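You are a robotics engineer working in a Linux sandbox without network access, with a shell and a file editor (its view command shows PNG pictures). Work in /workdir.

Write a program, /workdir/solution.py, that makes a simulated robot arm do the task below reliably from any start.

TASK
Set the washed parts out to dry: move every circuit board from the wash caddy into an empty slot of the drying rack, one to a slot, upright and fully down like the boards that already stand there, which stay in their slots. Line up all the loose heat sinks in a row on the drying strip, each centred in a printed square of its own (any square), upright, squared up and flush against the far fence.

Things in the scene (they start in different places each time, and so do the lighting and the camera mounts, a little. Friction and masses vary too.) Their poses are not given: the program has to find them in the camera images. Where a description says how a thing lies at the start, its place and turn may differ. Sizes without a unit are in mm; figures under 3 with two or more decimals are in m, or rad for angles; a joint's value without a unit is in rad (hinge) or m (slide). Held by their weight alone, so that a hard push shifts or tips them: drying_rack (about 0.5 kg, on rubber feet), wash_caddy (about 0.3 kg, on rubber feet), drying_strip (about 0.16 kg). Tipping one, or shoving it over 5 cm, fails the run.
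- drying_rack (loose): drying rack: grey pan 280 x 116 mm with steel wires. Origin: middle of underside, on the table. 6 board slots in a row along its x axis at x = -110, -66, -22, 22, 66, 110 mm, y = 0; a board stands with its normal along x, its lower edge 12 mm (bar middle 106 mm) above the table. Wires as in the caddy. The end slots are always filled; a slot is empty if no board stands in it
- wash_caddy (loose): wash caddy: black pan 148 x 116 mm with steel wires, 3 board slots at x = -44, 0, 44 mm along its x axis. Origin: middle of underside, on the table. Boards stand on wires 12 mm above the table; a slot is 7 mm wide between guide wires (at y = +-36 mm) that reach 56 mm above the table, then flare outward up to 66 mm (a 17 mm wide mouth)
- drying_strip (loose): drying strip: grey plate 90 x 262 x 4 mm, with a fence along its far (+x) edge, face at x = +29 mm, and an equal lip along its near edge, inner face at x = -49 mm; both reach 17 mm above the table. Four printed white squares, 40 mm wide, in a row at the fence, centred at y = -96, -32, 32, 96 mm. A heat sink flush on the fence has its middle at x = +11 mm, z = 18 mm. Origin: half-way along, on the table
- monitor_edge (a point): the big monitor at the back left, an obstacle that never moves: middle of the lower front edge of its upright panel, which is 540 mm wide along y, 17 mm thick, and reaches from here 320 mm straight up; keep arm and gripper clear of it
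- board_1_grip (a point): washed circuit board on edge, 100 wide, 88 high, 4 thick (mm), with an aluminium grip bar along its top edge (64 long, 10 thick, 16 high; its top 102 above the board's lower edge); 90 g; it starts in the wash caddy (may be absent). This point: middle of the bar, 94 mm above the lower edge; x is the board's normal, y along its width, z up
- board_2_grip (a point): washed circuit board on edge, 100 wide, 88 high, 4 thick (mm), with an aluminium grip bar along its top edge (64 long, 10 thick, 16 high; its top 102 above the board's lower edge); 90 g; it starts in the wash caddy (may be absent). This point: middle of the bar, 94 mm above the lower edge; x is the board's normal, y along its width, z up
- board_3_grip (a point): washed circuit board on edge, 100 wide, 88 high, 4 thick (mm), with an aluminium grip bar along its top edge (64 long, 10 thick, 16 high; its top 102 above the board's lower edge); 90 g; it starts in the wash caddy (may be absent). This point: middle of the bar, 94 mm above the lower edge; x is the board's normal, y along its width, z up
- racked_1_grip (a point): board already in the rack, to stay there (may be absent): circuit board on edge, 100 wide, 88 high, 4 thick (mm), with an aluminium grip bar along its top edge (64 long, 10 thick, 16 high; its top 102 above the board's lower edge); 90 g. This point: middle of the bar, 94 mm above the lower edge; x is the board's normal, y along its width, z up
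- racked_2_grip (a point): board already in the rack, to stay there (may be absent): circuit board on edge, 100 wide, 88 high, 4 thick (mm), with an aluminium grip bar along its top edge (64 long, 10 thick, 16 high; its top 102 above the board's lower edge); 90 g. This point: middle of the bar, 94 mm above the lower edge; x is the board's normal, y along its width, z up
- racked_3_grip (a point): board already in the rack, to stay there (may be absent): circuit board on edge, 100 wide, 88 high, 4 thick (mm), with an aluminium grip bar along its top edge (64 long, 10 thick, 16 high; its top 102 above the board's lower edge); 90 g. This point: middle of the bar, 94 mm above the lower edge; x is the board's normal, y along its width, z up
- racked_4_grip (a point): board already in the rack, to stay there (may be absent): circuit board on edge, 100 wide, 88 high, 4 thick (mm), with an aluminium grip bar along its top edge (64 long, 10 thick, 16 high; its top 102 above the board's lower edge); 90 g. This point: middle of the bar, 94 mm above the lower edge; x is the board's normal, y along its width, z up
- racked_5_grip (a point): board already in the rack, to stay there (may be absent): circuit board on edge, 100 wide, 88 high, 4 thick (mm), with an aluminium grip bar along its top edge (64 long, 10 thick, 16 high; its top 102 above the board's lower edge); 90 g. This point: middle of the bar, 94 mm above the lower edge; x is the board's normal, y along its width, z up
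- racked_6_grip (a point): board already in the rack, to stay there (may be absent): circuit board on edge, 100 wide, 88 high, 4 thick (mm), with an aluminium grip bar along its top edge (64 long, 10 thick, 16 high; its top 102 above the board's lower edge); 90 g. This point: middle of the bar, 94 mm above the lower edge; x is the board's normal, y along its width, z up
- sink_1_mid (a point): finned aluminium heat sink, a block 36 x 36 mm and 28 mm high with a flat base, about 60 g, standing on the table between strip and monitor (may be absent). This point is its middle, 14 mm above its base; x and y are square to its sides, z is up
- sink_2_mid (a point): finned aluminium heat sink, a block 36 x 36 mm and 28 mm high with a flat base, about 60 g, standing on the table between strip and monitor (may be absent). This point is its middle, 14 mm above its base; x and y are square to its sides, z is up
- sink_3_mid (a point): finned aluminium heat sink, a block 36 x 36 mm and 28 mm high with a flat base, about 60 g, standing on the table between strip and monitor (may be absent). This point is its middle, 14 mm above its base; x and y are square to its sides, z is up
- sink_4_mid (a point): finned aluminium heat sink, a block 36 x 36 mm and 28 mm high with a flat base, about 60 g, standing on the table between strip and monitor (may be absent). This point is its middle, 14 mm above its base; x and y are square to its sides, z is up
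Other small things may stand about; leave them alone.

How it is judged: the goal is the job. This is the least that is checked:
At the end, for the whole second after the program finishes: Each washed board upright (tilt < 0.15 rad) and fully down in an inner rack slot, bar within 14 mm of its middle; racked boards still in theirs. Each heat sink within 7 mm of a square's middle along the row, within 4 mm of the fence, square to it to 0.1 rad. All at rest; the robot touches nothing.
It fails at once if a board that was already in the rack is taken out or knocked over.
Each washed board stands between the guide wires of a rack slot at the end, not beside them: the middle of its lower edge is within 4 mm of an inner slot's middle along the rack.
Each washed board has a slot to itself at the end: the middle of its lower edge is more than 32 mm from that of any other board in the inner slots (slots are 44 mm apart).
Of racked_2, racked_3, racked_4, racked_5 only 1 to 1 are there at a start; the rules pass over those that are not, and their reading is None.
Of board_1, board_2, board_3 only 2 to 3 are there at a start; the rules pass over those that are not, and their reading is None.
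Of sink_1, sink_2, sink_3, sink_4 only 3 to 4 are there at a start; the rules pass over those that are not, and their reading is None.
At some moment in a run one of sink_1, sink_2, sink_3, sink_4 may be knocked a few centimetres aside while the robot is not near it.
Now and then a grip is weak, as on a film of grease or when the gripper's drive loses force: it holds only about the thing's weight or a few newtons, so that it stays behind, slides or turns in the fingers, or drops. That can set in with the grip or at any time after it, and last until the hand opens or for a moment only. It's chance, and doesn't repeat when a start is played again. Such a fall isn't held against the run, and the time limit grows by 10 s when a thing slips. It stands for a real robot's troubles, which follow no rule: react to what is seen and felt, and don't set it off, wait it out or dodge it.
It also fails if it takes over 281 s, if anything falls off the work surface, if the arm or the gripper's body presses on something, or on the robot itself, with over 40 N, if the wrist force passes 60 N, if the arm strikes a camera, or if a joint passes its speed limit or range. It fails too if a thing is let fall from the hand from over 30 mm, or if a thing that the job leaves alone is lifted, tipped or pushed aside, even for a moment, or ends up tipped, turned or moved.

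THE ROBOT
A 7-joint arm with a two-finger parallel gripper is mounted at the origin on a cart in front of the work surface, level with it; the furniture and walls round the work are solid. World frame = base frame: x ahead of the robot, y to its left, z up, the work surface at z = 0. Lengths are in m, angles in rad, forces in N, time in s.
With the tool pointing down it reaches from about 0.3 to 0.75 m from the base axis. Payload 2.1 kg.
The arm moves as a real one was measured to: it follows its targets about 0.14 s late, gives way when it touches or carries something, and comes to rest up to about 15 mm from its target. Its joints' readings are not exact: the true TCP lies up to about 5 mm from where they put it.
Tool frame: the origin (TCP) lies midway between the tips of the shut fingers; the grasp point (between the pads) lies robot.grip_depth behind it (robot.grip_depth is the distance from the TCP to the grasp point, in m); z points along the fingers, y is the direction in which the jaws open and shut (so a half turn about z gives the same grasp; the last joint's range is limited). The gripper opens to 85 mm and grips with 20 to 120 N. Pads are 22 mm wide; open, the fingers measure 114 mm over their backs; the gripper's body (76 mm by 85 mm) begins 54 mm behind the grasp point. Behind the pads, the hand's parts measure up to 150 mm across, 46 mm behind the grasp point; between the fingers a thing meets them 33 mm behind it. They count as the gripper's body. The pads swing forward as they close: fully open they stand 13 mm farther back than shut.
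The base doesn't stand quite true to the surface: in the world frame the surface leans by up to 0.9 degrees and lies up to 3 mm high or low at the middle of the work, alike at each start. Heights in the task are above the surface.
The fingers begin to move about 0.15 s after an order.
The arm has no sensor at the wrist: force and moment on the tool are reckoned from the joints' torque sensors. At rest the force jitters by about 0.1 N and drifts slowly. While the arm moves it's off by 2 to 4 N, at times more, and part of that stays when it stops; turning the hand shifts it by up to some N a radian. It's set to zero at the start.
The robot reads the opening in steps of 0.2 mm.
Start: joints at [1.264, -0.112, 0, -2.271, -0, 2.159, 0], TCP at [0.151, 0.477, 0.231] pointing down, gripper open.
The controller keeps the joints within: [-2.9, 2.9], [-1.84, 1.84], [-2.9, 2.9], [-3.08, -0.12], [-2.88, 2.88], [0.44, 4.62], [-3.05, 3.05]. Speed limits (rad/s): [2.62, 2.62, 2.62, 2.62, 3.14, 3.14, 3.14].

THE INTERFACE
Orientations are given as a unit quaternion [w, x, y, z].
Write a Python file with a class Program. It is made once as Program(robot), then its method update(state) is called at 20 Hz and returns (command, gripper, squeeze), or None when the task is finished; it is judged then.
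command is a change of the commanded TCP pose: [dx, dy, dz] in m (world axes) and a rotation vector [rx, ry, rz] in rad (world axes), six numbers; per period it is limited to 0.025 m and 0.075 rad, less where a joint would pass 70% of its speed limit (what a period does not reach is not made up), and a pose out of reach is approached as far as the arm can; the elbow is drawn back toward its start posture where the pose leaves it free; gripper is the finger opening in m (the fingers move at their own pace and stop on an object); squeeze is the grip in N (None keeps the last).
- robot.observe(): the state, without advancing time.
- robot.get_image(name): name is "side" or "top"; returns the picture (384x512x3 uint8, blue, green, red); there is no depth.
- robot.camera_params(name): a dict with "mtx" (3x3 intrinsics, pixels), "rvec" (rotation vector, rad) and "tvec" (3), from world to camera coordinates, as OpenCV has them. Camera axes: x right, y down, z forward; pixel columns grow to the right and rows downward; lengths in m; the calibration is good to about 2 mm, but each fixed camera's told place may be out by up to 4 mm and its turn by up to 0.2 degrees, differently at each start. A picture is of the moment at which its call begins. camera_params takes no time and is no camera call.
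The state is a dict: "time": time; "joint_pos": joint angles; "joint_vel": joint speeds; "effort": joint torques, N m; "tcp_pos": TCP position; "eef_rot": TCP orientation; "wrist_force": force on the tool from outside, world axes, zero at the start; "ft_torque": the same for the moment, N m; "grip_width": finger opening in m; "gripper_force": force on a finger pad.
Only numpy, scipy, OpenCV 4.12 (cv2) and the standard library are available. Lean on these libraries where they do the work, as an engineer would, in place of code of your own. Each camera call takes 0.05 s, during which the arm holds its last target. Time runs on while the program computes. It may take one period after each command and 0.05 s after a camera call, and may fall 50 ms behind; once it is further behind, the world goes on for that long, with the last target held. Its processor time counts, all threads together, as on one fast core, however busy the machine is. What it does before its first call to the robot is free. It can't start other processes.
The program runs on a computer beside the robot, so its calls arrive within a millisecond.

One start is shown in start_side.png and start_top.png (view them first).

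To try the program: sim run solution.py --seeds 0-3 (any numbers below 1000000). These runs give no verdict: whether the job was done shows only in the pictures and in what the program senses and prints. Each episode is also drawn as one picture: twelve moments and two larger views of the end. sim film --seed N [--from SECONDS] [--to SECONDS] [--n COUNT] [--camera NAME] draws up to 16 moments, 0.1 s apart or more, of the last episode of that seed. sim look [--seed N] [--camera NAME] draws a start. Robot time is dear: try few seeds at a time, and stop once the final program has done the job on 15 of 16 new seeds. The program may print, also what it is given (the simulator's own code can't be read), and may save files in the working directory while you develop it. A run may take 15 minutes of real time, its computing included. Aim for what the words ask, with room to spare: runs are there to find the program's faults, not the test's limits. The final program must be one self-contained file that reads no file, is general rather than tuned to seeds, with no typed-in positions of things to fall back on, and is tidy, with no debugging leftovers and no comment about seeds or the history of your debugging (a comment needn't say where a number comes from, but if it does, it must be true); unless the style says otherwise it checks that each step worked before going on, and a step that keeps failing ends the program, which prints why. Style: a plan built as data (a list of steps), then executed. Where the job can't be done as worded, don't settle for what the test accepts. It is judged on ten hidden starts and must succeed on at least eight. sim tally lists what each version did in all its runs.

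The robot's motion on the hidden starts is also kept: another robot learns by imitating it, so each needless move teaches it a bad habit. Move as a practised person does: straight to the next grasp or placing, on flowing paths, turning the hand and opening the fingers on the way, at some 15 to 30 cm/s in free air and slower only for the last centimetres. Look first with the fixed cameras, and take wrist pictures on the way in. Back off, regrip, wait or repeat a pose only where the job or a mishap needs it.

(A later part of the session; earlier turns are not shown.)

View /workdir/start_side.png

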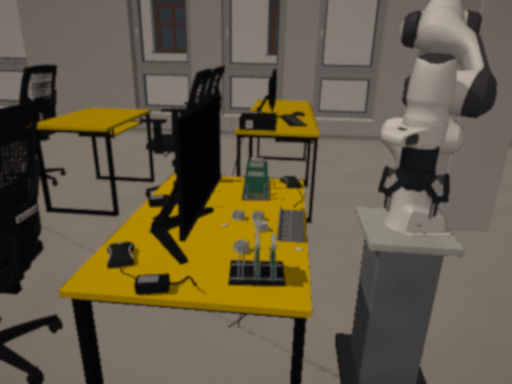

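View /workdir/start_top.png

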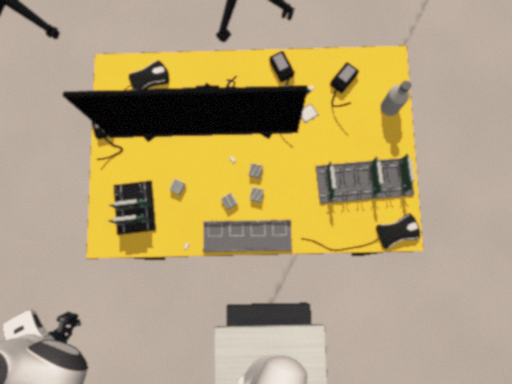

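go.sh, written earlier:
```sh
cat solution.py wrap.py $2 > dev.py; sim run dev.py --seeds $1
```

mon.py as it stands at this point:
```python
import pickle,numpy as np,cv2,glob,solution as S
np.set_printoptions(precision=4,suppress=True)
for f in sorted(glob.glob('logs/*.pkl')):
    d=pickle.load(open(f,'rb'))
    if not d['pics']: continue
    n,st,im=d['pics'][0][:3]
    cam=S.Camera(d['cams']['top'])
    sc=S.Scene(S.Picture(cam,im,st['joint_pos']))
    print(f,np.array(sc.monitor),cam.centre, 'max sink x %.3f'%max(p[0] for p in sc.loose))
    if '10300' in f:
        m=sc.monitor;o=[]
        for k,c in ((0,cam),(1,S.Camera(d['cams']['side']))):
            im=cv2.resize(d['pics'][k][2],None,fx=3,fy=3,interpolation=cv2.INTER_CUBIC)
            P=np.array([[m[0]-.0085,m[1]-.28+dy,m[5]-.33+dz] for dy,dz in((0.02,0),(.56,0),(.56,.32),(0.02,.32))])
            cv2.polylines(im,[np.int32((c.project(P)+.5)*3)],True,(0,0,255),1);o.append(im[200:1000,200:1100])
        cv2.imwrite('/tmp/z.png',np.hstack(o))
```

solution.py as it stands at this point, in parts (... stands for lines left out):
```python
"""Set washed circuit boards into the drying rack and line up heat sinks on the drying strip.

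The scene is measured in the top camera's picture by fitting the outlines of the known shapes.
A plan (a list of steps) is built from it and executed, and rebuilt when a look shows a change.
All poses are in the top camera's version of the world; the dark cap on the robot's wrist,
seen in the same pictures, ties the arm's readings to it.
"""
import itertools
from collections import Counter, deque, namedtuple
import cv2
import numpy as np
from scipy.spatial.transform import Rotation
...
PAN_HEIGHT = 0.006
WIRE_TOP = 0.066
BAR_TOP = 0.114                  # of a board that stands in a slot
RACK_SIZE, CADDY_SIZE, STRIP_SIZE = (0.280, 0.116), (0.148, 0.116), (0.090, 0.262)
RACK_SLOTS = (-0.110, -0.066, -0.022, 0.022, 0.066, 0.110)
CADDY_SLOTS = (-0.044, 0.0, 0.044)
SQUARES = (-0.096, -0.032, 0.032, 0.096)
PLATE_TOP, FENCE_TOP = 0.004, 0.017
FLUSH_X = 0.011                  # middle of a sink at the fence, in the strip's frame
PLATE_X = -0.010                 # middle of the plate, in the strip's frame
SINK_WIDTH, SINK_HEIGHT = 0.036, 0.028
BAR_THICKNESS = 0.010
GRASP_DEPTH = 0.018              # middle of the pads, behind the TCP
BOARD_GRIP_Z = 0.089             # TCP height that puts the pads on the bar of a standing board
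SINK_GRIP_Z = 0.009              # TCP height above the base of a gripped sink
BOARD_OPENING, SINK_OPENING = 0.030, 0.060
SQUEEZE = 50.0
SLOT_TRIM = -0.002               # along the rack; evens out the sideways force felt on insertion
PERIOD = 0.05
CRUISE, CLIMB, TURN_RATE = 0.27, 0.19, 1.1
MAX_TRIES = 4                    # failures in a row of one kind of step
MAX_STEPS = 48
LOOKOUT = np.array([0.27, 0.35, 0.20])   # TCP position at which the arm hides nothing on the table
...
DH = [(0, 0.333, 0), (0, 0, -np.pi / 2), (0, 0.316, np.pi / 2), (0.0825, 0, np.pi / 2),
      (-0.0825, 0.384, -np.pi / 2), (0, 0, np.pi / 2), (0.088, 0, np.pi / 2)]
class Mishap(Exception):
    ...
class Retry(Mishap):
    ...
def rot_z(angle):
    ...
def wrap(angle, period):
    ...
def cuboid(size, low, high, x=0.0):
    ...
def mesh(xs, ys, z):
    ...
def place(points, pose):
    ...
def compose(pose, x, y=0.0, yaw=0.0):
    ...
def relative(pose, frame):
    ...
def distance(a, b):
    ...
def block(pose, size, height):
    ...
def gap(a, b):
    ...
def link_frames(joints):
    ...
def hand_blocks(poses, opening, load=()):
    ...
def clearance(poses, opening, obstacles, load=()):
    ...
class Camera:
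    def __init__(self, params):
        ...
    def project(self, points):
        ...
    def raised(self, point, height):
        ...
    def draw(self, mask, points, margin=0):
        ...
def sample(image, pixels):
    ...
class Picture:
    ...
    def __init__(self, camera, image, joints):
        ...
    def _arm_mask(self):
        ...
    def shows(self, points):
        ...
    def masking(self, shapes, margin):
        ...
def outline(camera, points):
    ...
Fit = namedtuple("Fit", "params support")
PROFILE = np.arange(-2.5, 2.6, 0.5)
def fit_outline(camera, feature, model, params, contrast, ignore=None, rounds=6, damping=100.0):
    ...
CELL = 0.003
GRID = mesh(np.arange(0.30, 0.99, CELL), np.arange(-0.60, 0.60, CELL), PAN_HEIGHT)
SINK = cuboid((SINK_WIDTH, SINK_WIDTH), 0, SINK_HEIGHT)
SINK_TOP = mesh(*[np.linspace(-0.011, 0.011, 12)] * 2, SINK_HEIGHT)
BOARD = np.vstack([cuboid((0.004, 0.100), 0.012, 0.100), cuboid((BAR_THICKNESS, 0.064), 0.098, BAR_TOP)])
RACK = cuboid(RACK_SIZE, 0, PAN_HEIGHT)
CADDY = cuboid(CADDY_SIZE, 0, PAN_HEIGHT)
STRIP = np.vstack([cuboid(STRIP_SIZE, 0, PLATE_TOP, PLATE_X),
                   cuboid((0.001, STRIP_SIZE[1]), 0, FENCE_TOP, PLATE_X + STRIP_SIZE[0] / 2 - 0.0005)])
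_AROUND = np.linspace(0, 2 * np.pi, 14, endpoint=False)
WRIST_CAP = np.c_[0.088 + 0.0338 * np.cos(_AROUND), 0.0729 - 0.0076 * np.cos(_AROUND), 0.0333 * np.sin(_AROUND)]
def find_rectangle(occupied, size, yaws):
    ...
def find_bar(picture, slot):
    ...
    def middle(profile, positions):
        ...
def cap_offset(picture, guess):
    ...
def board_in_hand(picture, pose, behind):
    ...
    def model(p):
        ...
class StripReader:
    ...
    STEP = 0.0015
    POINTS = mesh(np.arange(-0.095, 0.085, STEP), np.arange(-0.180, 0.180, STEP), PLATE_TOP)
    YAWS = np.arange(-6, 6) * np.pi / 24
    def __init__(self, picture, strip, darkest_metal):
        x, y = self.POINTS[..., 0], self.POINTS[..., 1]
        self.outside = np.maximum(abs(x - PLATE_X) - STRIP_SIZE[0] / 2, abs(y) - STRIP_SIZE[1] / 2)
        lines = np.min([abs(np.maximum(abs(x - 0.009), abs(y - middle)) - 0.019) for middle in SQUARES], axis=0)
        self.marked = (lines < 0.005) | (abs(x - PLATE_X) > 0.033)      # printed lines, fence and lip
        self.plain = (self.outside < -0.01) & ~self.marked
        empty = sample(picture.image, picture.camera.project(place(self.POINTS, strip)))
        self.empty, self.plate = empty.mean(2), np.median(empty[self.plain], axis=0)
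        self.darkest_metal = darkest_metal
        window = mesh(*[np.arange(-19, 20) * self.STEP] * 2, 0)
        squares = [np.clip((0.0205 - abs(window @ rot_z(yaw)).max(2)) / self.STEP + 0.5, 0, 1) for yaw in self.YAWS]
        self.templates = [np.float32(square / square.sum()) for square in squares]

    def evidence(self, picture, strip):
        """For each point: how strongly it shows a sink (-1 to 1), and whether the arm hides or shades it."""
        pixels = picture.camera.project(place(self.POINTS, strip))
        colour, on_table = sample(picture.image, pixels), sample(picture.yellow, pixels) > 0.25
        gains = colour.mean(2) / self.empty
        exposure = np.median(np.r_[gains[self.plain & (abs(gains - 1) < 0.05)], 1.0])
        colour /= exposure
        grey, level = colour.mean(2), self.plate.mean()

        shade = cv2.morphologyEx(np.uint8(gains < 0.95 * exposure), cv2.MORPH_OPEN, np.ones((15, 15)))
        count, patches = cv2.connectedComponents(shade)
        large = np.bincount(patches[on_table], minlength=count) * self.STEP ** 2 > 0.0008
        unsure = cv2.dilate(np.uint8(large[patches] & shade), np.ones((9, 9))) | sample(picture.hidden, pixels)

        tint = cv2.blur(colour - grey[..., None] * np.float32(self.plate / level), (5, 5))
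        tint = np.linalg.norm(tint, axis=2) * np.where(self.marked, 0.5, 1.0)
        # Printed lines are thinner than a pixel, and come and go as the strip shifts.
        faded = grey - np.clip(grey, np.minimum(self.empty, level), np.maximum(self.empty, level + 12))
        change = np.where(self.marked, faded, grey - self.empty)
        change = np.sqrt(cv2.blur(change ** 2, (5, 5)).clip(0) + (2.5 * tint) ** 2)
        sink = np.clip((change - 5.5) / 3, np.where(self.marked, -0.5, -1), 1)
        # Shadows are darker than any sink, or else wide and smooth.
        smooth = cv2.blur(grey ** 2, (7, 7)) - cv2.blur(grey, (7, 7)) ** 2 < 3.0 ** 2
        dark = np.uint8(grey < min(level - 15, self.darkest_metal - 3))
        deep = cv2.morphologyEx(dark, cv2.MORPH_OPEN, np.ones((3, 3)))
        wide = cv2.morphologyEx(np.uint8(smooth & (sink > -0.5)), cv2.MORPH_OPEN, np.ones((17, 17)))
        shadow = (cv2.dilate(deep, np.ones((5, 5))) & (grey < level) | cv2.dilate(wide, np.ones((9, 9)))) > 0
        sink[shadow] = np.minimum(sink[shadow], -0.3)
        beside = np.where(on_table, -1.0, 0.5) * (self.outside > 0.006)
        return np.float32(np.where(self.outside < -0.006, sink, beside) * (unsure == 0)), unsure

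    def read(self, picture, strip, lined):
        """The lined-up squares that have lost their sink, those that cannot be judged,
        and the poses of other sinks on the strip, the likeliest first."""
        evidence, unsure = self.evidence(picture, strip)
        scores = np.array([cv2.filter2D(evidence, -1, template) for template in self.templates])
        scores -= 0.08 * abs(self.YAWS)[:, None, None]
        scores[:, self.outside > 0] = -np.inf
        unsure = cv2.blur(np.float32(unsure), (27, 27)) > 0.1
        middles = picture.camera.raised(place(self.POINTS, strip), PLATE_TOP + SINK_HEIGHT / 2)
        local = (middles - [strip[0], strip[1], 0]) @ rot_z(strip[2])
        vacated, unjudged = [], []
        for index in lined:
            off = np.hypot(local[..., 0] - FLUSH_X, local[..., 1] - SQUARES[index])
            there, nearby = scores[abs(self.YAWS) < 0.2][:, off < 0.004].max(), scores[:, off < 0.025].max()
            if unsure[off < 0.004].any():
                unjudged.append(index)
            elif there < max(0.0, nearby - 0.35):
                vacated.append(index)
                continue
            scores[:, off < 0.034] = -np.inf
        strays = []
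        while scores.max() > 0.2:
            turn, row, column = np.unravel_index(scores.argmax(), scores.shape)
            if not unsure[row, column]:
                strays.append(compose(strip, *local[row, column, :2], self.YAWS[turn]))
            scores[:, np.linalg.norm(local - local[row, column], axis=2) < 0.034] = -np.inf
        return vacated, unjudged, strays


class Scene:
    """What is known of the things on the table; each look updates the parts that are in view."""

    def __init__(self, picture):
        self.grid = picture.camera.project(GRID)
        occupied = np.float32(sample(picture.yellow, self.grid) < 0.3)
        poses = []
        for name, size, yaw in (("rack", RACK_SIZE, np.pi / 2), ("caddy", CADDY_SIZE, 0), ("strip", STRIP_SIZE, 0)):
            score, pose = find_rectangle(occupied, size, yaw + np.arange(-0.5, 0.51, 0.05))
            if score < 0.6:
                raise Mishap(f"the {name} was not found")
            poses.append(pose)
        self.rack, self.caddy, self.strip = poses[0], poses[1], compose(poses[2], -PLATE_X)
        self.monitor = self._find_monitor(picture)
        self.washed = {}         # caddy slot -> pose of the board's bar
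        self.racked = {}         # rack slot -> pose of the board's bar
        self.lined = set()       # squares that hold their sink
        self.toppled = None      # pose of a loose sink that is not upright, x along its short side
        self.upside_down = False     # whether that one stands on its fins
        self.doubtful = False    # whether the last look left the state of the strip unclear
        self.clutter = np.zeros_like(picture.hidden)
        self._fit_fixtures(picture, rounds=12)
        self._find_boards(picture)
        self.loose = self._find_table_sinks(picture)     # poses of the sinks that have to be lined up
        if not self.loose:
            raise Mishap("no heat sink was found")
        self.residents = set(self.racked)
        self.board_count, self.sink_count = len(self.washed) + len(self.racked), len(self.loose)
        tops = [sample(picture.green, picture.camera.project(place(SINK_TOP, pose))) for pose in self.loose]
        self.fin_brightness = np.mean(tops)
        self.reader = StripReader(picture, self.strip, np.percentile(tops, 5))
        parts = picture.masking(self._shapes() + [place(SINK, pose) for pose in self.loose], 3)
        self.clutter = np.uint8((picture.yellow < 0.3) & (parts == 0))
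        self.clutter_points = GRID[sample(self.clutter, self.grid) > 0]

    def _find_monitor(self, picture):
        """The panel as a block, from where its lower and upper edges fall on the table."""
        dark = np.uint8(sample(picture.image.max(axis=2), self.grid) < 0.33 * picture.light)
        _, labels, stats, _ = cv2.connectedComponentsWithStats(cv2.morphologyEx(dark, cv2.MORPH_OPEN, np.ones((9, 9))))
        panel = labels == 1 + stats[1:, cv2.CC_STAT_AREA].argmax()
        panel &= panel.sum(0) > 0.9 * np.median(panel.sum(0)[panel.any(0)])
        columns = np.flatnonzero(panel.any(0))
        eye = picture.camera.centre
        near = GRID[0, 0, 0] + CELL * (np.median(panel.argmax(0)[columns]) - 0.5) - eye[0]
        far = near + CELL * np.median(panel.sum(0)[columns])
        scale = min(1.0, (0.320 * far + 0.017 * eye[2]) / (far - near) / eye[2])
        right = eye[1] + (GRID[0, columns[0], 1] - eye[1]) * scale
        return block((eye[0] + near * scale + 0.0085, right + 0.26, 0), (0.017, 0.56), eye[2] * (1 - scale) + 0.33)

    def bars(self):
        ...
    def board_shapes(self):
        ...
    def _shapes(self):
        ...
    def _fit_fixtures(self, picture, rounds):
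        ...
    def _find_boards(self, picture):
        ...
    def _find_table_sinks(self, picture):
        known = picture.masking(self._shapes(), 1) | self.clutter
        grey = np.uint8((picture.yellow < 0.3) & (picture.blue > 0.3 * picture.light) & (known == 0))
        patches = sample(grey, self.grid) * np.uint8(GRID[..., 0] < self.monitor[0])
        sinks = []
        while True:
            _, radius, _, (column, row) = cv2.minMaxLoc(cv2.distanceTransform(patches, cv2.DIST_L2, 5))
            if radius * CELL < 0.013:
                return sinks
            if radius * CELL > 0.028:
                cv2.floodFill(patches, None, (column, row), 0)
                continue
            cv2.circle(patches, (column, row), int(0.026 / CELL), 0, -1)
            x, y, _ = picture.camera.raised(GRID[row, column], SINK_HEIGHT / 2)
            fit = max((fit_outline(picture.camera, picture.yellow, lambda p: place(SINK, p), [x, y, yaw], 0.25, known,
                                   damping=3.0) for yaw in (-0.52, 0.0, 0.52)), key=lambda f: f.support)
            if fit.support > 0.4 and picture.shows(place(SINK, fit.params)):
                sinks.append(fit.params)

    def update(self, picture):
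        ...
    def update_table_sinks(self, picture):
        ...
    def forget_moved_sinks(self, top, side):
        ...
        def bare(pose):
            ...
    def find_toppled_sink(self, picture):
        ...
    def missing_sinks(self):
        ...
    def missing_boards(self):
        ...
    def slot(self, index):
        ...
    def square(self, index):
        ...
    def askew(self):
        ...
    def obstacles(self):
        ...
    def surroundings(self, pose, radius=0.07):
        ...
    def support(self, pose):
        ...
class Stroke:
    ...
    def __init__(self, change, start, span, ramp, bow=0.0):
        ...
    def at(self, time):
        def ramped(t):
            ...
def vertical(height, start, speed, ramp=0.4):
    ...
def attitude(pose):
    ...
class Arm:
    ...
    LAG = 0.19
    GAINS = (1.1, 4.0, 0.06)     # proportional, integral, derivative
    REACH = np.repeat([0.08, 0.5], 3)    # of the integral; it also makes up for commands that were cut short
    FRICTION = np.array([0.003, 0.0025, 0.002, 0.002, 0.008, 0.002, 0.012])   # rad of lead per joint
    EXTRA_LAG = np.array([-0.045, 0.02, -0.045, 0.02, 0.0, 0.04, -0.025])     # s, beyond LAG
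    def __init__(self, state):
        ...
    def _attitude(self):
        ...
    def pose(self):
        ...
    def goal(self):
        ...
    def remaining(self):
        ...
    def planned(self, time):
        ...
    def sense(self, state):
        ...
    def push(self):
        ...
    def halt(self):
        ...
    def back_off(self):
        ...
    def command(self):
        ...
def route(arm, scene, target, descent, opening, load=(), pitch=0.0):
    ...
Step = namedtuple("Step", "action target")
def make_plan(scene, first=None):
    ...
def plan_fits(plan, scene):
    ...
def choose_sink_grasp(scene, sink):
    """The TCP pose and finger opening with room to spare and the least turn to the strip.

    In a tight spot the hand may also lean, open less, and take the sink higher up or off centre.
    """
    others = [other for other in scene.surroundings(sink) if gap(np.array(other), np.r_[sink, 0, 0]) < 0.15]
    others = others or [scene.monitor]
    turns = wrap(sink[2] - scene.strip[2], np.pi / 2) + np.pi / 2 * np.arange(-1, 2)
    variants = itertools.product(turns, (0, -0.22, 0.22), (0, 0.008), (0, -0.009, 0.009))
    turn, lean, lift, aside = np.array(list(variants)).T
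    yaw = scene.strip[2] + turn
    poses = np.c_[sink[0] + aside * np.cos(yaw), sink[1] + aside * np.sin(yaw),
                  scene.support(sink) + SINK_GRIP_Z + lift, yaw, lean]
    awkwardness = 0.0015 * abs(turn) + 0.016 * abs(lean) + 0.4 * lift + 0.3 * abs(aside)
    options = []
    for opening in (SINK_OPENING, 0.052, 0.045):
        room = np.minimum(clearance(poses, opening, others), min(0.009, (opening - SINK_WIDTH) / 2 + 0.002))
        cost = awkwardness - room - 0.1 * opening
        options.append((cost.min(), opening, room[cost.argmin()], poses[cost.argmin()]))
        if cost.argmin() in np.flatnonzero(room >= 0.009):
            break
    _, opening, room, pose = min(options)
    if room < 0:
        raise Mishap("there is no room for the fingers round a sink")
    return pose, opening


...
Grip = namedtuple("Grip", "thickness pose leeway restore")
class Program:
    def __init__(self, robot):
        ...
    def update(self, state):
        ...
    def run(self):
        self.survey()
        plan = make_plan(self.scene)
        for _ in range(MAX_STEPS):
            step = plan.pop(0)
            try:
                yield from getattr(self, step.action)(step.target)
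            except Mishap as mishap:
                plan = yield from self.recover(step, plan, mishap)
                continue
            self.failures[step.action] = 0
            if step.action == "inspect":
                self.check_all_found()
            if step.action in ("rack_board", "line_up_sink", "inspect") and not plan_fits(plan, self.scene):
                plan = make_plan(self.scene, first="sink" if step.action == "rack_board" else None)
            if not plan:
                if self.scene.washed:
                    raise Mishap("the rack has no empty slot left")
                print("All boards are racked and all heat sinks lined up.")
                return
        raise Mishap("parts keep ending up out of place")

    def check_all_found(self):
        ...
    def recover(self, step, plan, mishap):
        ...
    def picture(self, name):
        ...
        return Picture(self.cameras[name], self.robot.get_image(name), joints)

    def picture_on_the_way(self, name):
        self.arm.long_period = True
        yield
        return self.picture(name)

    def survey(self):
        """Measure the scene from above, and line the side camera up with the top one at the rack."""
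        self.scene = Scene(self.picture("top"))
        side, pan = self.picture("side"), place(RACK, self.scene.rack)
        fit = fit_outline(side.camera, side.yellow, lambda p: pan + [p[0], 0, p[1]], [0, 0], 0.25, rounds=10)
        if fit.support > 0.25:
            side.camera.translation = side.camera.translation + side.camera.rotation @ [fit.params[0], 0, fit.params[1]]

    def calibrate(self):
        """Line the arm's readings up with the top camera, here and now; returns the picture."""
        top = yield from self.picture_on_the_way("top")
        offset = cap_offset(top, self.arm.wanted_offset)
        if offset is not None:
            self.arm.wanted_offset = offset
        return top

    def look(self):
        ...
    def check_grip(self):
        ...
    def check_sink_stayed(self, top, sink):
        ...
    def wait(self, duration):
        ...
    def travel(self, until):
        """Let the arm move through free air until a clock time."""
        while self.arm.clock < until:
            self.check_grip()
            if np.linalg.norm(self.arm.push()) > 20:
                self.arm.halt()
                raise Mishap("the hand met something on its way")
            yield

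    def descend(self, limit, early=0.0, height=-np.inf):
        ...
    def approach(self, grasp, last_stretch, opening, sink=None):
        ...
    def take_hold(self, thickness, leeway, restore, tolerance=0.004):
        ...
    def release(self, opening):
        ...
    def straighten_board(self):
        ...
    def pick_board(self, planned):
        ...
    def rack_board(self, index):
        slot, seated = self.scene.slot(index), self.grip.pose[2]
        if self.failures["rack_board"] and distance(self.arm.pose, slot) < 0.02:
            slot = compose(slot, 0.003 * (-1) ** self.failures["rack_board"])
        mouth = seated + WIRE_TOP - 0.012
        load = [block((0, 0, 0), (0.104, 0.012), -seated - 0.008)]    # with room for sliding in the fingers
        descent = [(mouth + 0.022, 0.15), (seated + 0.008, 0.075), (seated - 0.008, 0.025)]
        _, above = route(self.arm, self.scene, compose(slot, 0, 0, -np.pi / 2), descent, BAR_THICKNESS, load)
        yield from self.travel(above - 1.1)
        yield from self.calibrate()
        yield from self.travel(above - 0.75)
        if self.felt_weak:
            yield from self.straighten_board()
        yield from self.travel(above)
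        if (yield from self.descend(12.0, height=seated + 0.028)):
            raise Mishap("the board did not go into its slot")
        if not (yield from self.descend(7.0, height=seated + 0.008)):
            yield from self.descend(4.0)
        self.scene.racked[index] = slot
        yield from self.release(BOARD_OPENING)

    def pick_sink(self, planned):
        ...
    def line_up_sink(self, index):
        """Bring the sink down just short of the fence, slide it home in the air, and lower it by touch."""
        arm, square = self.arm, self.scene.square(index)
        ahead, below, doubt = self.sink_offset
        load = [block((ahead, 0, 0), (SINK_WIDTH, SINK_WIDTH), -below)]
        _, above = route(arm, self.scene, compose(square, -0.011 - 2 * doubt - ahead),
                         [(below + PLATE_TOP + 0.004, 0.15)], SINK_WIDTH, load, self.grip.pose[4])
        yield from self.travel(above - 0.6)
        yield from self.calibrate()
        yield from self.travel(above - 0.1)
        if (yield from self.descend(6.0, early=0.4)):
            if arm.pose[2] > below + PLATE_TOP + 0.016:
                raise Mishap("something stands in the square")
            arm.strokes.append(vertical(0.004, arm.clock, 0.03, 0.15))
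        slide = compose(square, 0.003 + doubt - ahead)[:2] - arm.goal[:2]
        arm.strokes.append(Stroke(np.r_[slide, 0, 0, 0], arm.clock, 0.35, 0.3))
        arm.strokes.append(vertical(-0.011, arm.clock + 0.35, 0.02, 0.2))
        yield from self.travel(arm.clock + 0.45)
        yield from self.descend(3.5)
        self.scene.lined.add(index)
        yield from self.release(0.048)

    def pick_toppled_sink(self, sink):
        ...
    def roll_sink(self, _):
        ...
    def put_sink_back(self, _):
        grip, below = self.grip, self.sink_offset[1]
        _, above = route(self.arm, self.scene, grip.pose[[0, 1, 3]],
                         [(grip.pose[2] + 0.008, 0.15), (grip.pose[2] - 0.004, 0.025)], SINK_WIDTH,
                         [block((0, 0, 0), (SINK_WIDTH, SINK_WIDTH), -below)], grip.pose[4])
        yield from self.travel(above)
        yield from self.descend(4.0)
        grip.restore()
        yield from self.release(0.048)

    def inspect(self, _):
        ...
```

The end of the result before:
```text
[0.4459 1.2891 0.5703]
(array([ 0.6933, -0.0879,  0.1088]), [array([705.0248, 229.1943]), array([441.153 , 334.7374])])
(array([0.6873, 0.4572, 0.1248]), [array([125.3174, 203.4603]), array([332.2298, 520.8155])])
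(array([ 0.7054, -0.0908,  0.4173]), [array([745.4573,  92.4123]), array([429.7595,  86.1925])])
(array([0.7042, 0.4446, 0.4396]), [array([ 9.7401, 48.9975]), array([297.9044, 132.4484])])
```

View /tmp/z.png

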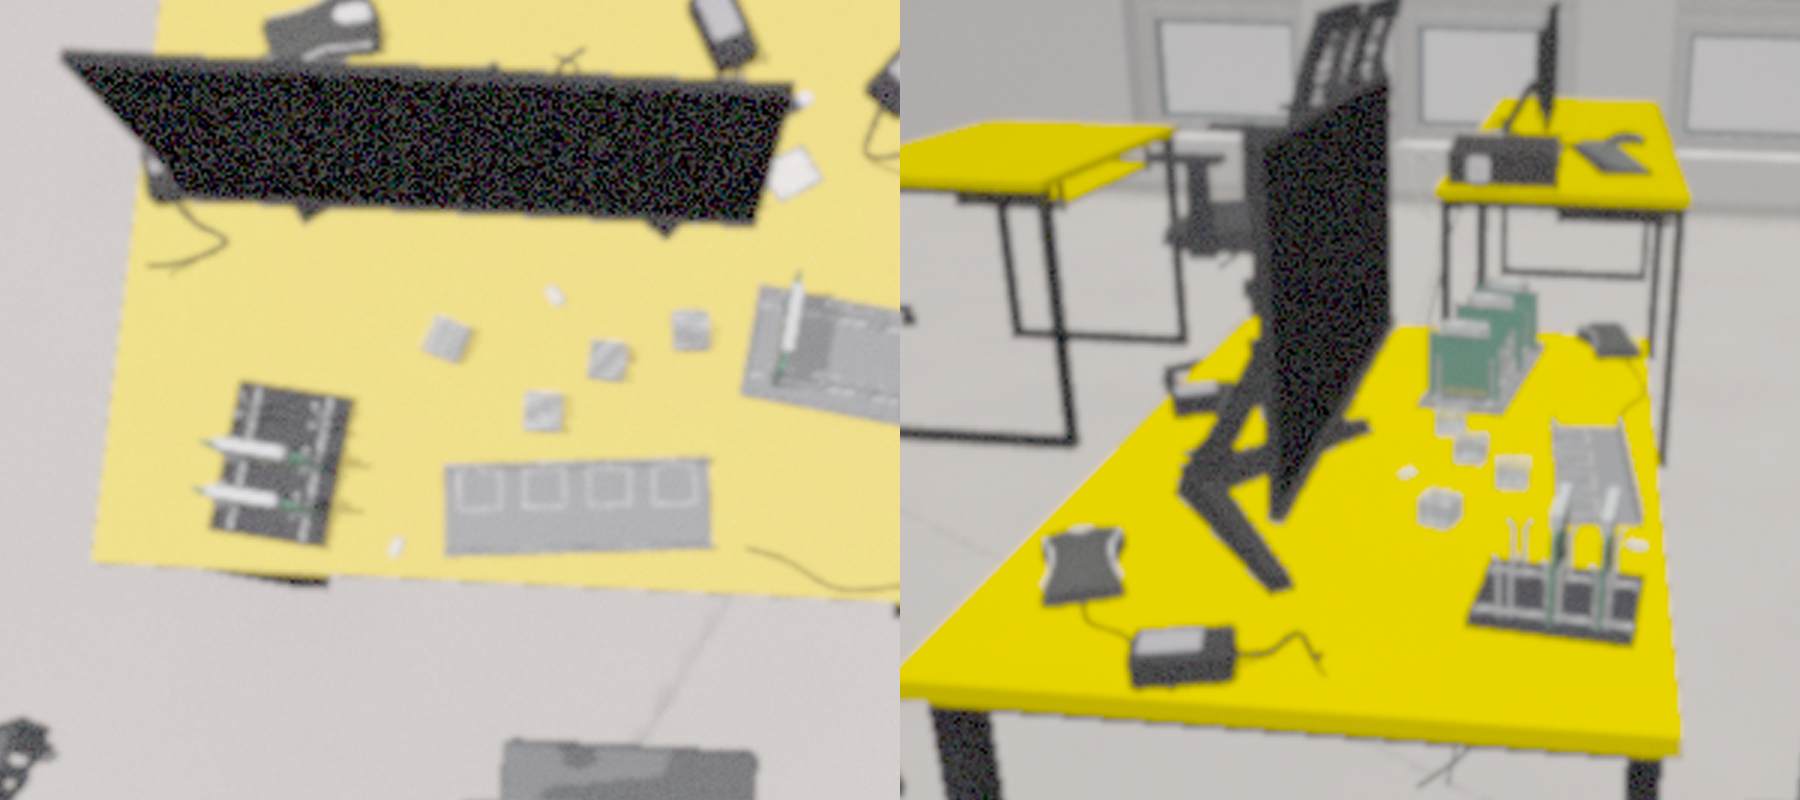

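```bash
cd /workdir && cat bench.py | head -60; cat > sr.py <<'E'
import pickle,sys,numpy as np,cv2,solution as S
d=pickle.load(open('logs/%s.pkl'%sys.argv[1],'rb'));C=[S.Camera(d['cams'][k]) for k in('top','side')]
P=[S.Picture(C[0],im,st['joint_pos']) for n,st,im,*_ in d['pics'] if n=='top']
T=[st['time'] for n,st,im,*_ in d['pics'] if n=='top']
side=[S.Picture(C[1],im,st['joint_pos']) for n,st,im,*_ in d['pics'] if n=='side'][0]
try: sc=S.Scene(P[0],side)
except TypeError: sc=S.Scene(P[0])
o=[]
for i in map(int,sys.argv[2:]):
    p=P[i]; sc._fit_fixtures(p,4)
    col=S.sample(p.image,p.camera.project(S.place(sc.reader.POINTS,sc.strip)))
    ev,un=sc.reader.evidence(p,sc.strip)
    g=col.mean(2); print(T[i],sc.strip,p.light,np.percentile((g/sc.reader.empty)[sc.reader.plain],[5,25,50,75,95]),sc.reader.plate)
    r=[np.clip((col-sc.reader.plate)*3+128,0,255),cv2.cvtColor(np.clip((g-sc.reader.empty)*6+128,0,255),8),cv2.cvtColor((ev+1)*127,8)]
    o.append(np.hstack([x[::-1,::-1] for x in r]))
cv2.imwrite('/tmp/z.png',cv2.resize(np.uint8(np.vstack(o)),None,fx=2.2,fy=2.2,interpolation=0))
E
python3 sr.py 31420 0 5 7 -1
```

View /tmp/z.png

```text
import pickle,sys,glob,time
import solution
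from solution import *
L=[];solution.print=lambda *a:L.append(a)
o=[]
for f in sorted(glob.glob('logs/[0-9]*.pkl')):
    d=pickle.load(open(f,'rb'));cam=Camera(d['cams']['top'])
    if not any('sink down' in x for x in d['out']):continue
    P=[(Picture(cam,im,st['joint_pos']),st,k) for n,st,im,k,_ in d['pics'] if n=='top'];s=Scene(P[0][0]);r=s.reader;res=[]
    for p,st,k in P[1:]:
        if (st['tcp_pos'][2]>.12 and st['tcp_pos'][0]>.3) or abs(st['tcp_pos'][1]-.06)<.19: continue
        s._fit_fixtures(p,6);L.clear()
        lined={int(x[-2]) for x in d['out'][:k] if 'line_up_sink\'' in x}
        r.read(p,s.strip,range(4));sq=[(a[1],a[2],a[3],a[4]) for a in L if 'square' in a[0]];L.clear()
        t=time.time();v,_=r.read(p,s.strip,lined);t=time.time()-t
        res.append(' '.join('  ?  ' if u else ('[%.2f]' if i in lined else '%.2f')%a for i,a,b,u in sq)+(' VAC%s'%v if v else '')+''.join(' S%.2f(%.0f,%.0f)'%(a[1],*a[2]*1e3) for a in L if 'stray' in a[0]))
    L.clear();r.read(p,s.strip,[]);print(f[5:10],'%.3f'%t,' '.join('(%.0f %.0f %.1f)'%(a[2][0]*1e3-11,wrap(a[2][1]*1e3-32,64),a[3]) for a in L));print('    '+'\n    '.join(res)) if len(sys.argv)>1 else 0
    e,_=r.evidence(p,s.strip);c=sample(p.image,cam.project(place(r.POINTS,s.strip)))
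    o.append(cv2.resize(np.hstack([c[::-1,::-1],cv2.cvtColor(e[::-1,::-1]*127+128,8)]),None,fx=1.3,fy=1.3));cv2.putText(o[-1],f[5:10],(3,14),0,.5,(0,0,255),1)
while len(o)%3:o.append(o[0]*0)
cv2.imwrite('/tmp/m.png',np.uint8(np.clip(np.vstack([np.hstack(o[i:i+3]) for i in range(0,len(o),3)]),0,255)))
0.0 [ 0.49278002  0.07425282 -0.07913963] 208.0 [1. 1. 1. 1. 1.] [135.95117 140.05469 138.33887]
9.475 [ 0.49817485  0.07416873 -0.06527821] 210.0 [0.98905923 1.00023329 1.00747299 1.01510346 1.0402097 ] [135.95117 140.05469 138.33887]
14.925 [ 0.49820535  0.07419235 -0.06501729] 209.0 [0.98452842 0.99547893 1.00236464 1.01006711 1.03290699] [135.95117 140.05469 138.33887]
40.275 [ 0.499217    0.0741632  -0.07220955] 211.0 [0.98717574 1.00615704 1.01521385 1.02882338 1.1554611 ] [135.95117 140.05469 138.33887]
```

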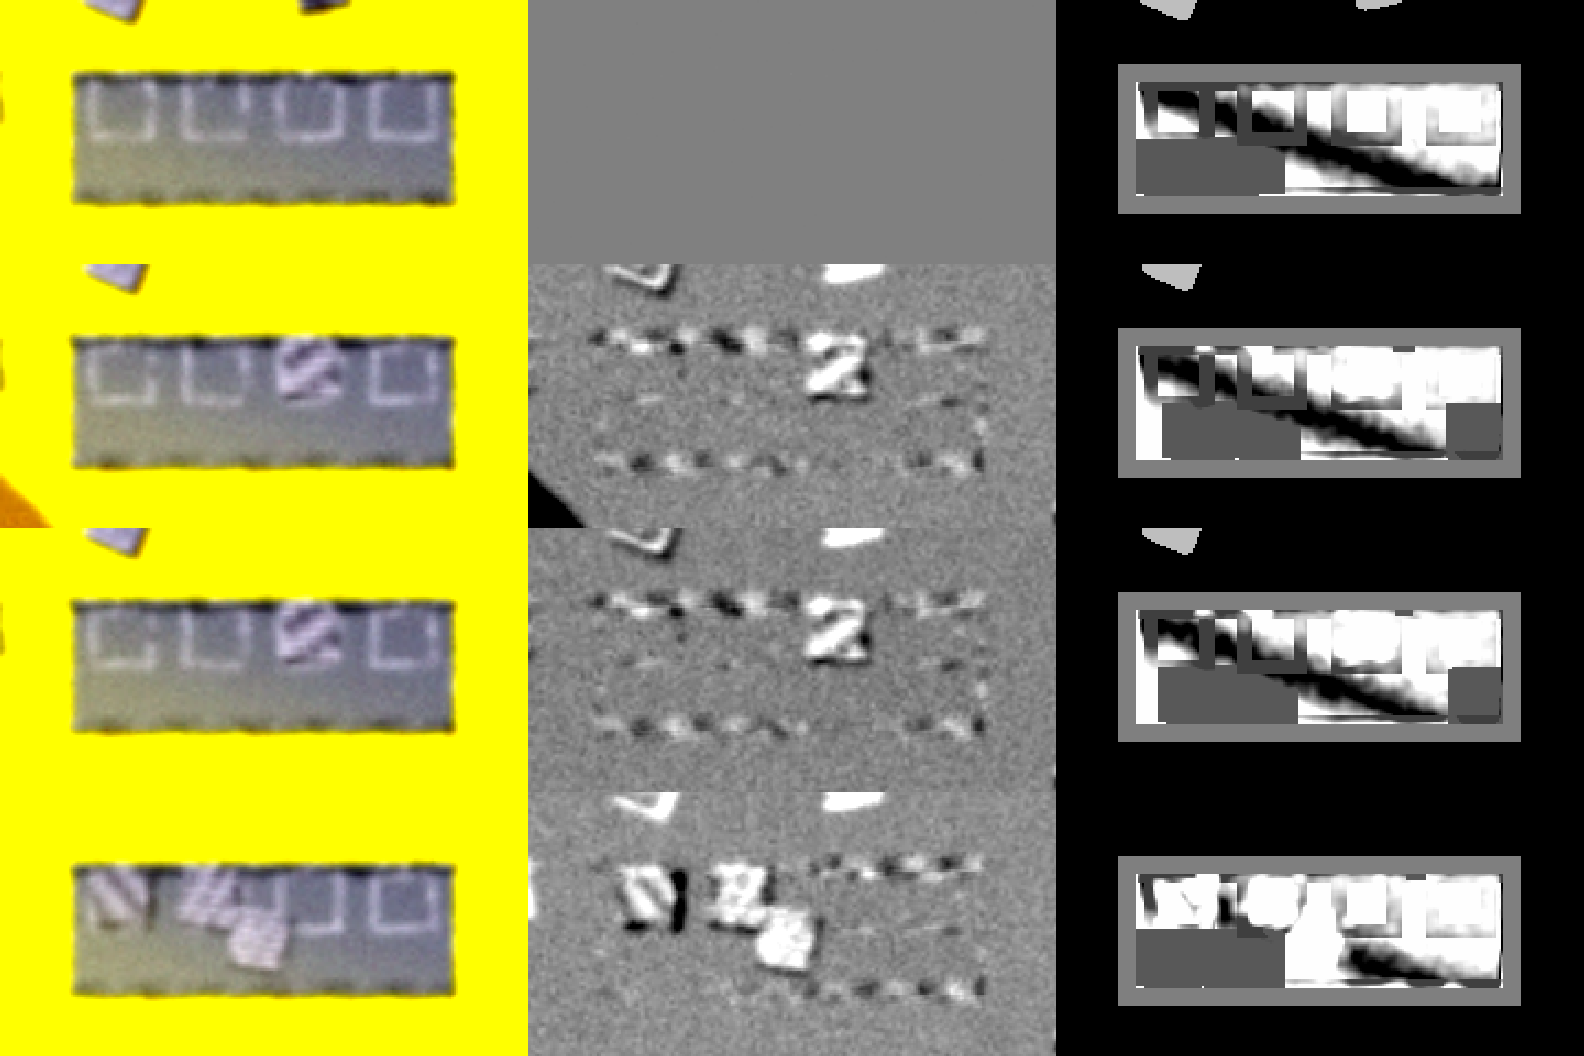

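```bash
cd /workdir && cp solution.py v5.py && python3 - <<'E'
s=open('solution.py').read()
def rep(a,b):
    global s
    assert s.count(a)==1,a
    s=s.replace(a,b)
rep("""        self.empty, self.plate = empty.mean(2), np.median(empty[self.plain], axis=0)
""","""        self.empty, self.level = empty.mean(2), np.median(empty[self.plain], axis=0).mean()
        hue = cv2.GaussianBlur(empty * (self.outside < -0.006)[..., None], (0, 0), 4) + 1e-3
        self.hue = hue / hue.mean(2, keepdims=True)      # glare makes it vary over the plate
""")
rep("grey, level = colour.mean(2), self.plate.mean()","grey, level = colour.mean(2), self.level")
rep("np.float32(self.plate / level), (5, 5))","self.hue, (5, 5))")
rep("""    def __init__(self, picture):
        self.grid""","""    def __init__(self, picture, side):
        self.grid""")
rep("""        self.monitor = self._find_monitor(picture)
""","")
rep("""        self._fit_fixtures(picture, rounds=12)
""","""        self._fit_fixtures(picture, rounds=12)
        self._align(side)
        self.monitor = self._find_monitor(picture, side)
""")
a=s.index("    def _find_monitor");b=s.index("    def bars(")
s=s[:a]+'''    def _align(self, side):
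        """Line the side camera up with the top one at the rack."""
        camera, pan = side.camera, place(RACK, self.rack)
        fit = fit_outline(camera, side.yellow, lambda p: pan + [p[0], 0, p[1]], [0, 0], 0.25, rounds=10)
        if fit.support > 0.25:
            camera.translation = camera.translation + camera.rotation @ [fit.params[0], 0, fit.params[1]]

    def _find_monitor(self, top, side):
        """The panel as a block. The top camera gives the line of sight to its lower right corner,
        and the side camera the height at which its lower edge lies."""
        dark = np.uint8(sample(top.image.max(axis=2), self.grid) < 0.33 * top.light)
        _, labels, stats, _ = cv2.connectedComponentsWithStats(cv2.morphologyEx(dark, cv2.MORPH_OPEN, np.ones((9, 9))))
        panel = labels == 1 + stats[1:, cv2.CC_STAT_AREA].argmax()
        columns = np.flatnonzero(panel.sum(0) > 0.9 * np.median(panel.sum(0)[panel.any(0)]))
        sighted = GRID[0, columns[0]] + [CELL * (np.median(panel.argmax(0)[columns]) - 0.5), 0, 0]
        corners = top.camera.raised(sighted, np.arange(0.0, 0.25, 0.002)[:, None])
        edges = corners[:, None] + np.outer(np.linspace(0.03, 0.51, 40), [0, 1, 0])
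        below, above = (sample(side.green, side.camera.project(edges + [0, 0, rise])) for rise in (-0.008, 0.008))
        x, y, z = corners[((below - above) / (below + above + 10)).mean(1).argmax()]
        return block((x + 0.0085, y + 0.26, 0), (0.017, 0.56), z + 0.33)

'''+s[b:]
rep("GRID[..., 0] < self.monitor[0])","GRID[..., 0] < self.monitor[0] + 0.02)")
a=s.index("    def survey(");b=s.index("    def calibrate(")
s=s[:a]+s[b:]
rep("        self.survey()\n","""        self.scene = Scene(self.picture("top"), self.picture("side"))\n""")
rep("if np.linalg.norm(self.arm.push()) > 20:","""if np.linalg.norm(self.arm.push()) > 20 and np.linalg.norm(self.arm.state["wrist_force"]) > 15:""")
rep("(0, -0.22, 0.22), (0, 0.008)","(0, -0.22, 0.22, -0.4, 0.4), (0, 0.008)")
rep("scene.support(sink) + SINK_GRIP_Z + lift, yaw, lean]","scene.support(sink) + SINK_GRIP_Z + lift + 0.011 * abs(lean), yaw, lean]")
rep('''        grip, below = self.grip, self.sink_offset[1]
''','''        """Return the sink to where it was picked up; it may have slid down in the fingers."""
        grip, below = self.grip, self.sink_offset[1] + 0.016
''')
rep("[(grip.pose[2] + 0.008, 0.15), (grip.pose[2] - 0.004, 0.025)]","[(grip.pose[2] + 0.024, 0.15), (grip.pose[2] - 0.004, 0.035)]")
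rep("""        yield from self.descend(4.0)
        grip.restore()""","""        if not (yield from self.descend(7.0, height=grip.pose[2] + 0.010)):
            yield from self.descend(4.0)
        grip.restore()""")
rep("The scene is measured in the top camera's picture by","The scene is measured, mainly in the top camera's picture, by")
open('solution.py','w').write(s)
E
cat > mkdbg.py <<'E'
s=open('solution.py').read()
def aft(a,b):
    global s
    assert s.count(a)==1,a
    s=s.replace(a,a+b)
aft("scores[:, off < 0.025].max()\n",'            print("    square", index, round(there, 2), round(nearby, 2), unsure[off < 0.004].any())\n')
aft("self.YAWS[turn]))\n",'                print("    stray", scores.max(), local[row, column, :2], self.YAWS[turn])\n')
aft("= min(options)\n",'    print("  grasp", pose, opening, room)\n')
aft("step = plan.pop(0)\n",'''            print(f"{self.arm.state['time']:.1f} {step}")\n''')
aft("self.scene.lined.add(index)\n",'        print("  sink down", (self.arm.pose[2] - below - PLATE_TOP) * 1000, relative(self.arm.pose[[0, 1, 3]], square) * 1000 + [ahead*1000,0,0], self.felt_weak)\n')
open('dbg.py','w').write(s)
E
python3 mkdbg.py
echo 'python3 mkdbg.py; cat dbg.py wrap.py $2 > dev.py; sim run dev.py --seeds $1' > go.sh
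python3 bench.py >/dev/null 2>&1
sed -i 's/^import solution/import dbg as solution/; s/^from solution/from dbg/; s/s=Scene(P\[0\]\[0\])/s=Scene(P[0][0],Picture(Camera(d["cams"]["side"]),d["pics"][1][2],P[0][1]["joint_pos"]))/' bench.py
sed -i "s/logs\/\*.pkl/logs\/[0-9]*.pkl/; s/st\['joint_pos'\]))$/st['joint_pos']),S.Picture(S.Camera(d['cams']['side']),d['pics'][1][2],st['joint_pos']))/" mon.py
python3 mon.py; python3 bench.py
```

View /tmp/m.png

```text
logs/04244.pkl [0.7044 0.1741 0.     0.0085 0.28   0.44  ] [0.2978 0.003  1.4194] max sink x 0.583
logs/07206.pkl [0.6992 0.175  0.     0.0085 0.28   0.442 ] [0.3166 0.012  1.3986] max sink x 0.596
logs/10300.pkl [0.7023 0.1724 0.     0.0085 0.28   0.446 ] [0.2981 0.0114 1.4089] max sink x 0.614
logs/13523.pkl [0.7027 0.1686 0.     0.0085 0.28   0.43  ] [0.3197 0.0127 1.3905] max sink x 0.570
logs/21787.pkl [0.7046 0.1657 0.     0.0085 0.28   0.436 ] [0.3211 0.0066 1.4254] max sink x 0.587
logs/25412.pkl [0.7063 0.1687 0.     0.0085 0.28   0.436 ] [0.3062 0.0108 1.4231] max sink x 0.592
logs/29674.pkl [0.7011 0.1649 0.     0.0085 0.28   0.448 ] [0.3237 0.02   1.4149] max sink x 0.585
logs/31420.pkl [0.7056 0.1656 0.     0.0085 0.28   0.436 ] [0.3025 0.0043 1.405 ] max sink x 0.591
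logs/35921.pkl [0.701  0.1716 0.     0.0085 0.28   0.448 ] [ 0.2959 -0.0021  1.3889] max sink x 0.605
logs/44875.pkl [0.7014 0.1655 0.     0.0085 0.28   0.448 ] [ 0.2946 -0.0076  1.4083] max sink x 0.604
logs/45631.pkl [0.7023 0.1742 0.     0.0085 0.28   0.444 ] [0.2877 0.0015 1.4171] max sink x 0.608
logs/49724.pkl [0.6999 0.1689 0.     0.0085 0.28   0.456 ] [ 0.3024 -0.0059  1.4196] max sink x 0.614
logs/54154.pkl [0.7036 0.168  0.     0.0085 0.28   0.446 ] [0.3198 0.0242 1.3892] max sink x 0.571
logs/55219.pkl [0.7081 0.1741 0.     0.0085 0.28   0.442 ] [0.3164 0.0023 1.4249] max sink x 0.607
logs/57962.pkl [0.6963 0.1732 0.     0.0085 0.28   0.452 ] [0.318  0.0142 1.3931] max sink x 0.569
logs/64296.pkl [0.697  0.1645 0.     0.0085 0.28   0.454 ] [0.2927 0.0084 1.421 ] max sink x 0.551
logs/64483.pkl [0.7064 0.1682 0.     0.0085 0.28   0.434 ] [0.2994 0.0053 1.4226] max sink x 0.613
logs/65861.pkl [0.7086 0.1674 0.     0.0085 0.28   0.438 ] [0.3157 0.0257 1.396 ] max sink x 0.616
logs/70639.pkl [0.7063 0.1664 0.     0.0085 0.28   0.432 ] [0.2926 0.0207 1.41  ] max sink x 0.559
logs/78498.pkl [0.7106 0.1685 0.     0.0085 0.28   0.436 ] [0.29   0.0074 1.4161] max sink x 0.602
logs/79093.pkl [0.6969 0.1754 0.     0.0085 0.28   0.452 ] [0.2936 0.0073 1.3902] max sink x 0.537
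logs/79913.pkl [0.6989 0.1699 0.     0.0085 0.28   0.448 ] [0.2937 0.0133 1.4201] max sink x 0.548
logs/81998.pkl [0.6998 0.1661 0.     0.0085 0.28   0.434 ] [0.2955 0.0118 1.3903] max sink x 0.567
logs/84445.pkl [0.7028 0.1644 0.     0.0085 0.28   0.446 ] [0.3009 0.0153 1.4197] max sink x 0.610
logs/89029.pkl [0.6995 0.167  0.     0.0085 0.28   0.452 ] [0.3181 0.0071 1.415 ] max sink x 0.596
logs/93536.pkl [0.7058 0.169  0.     0.0085 0.28   0.428 ] [0.3153 0.0205 1.3882] max sink x 0.590
logs/98358.pkl [0.7063 0.1664 0.     0.0085 0.28   0.444 ] [0.3027 0.0077 1.4198] max sink x 0.594
logs/99348.pkl [0.7099 0.1679 0.     0.0085 0.28   0.434 ] [ 0.3174 -0.0015  1.398 ] max sink x 0.596
Traceback (most recent call last):
  File "/workdir/bench.py", line 15, in <module>
    t=time.time();v,_=r.read(p,s.strip,lined);t=time.time()-t
                  ^^^
ValueError: too many values to unpack (expected 2)
```

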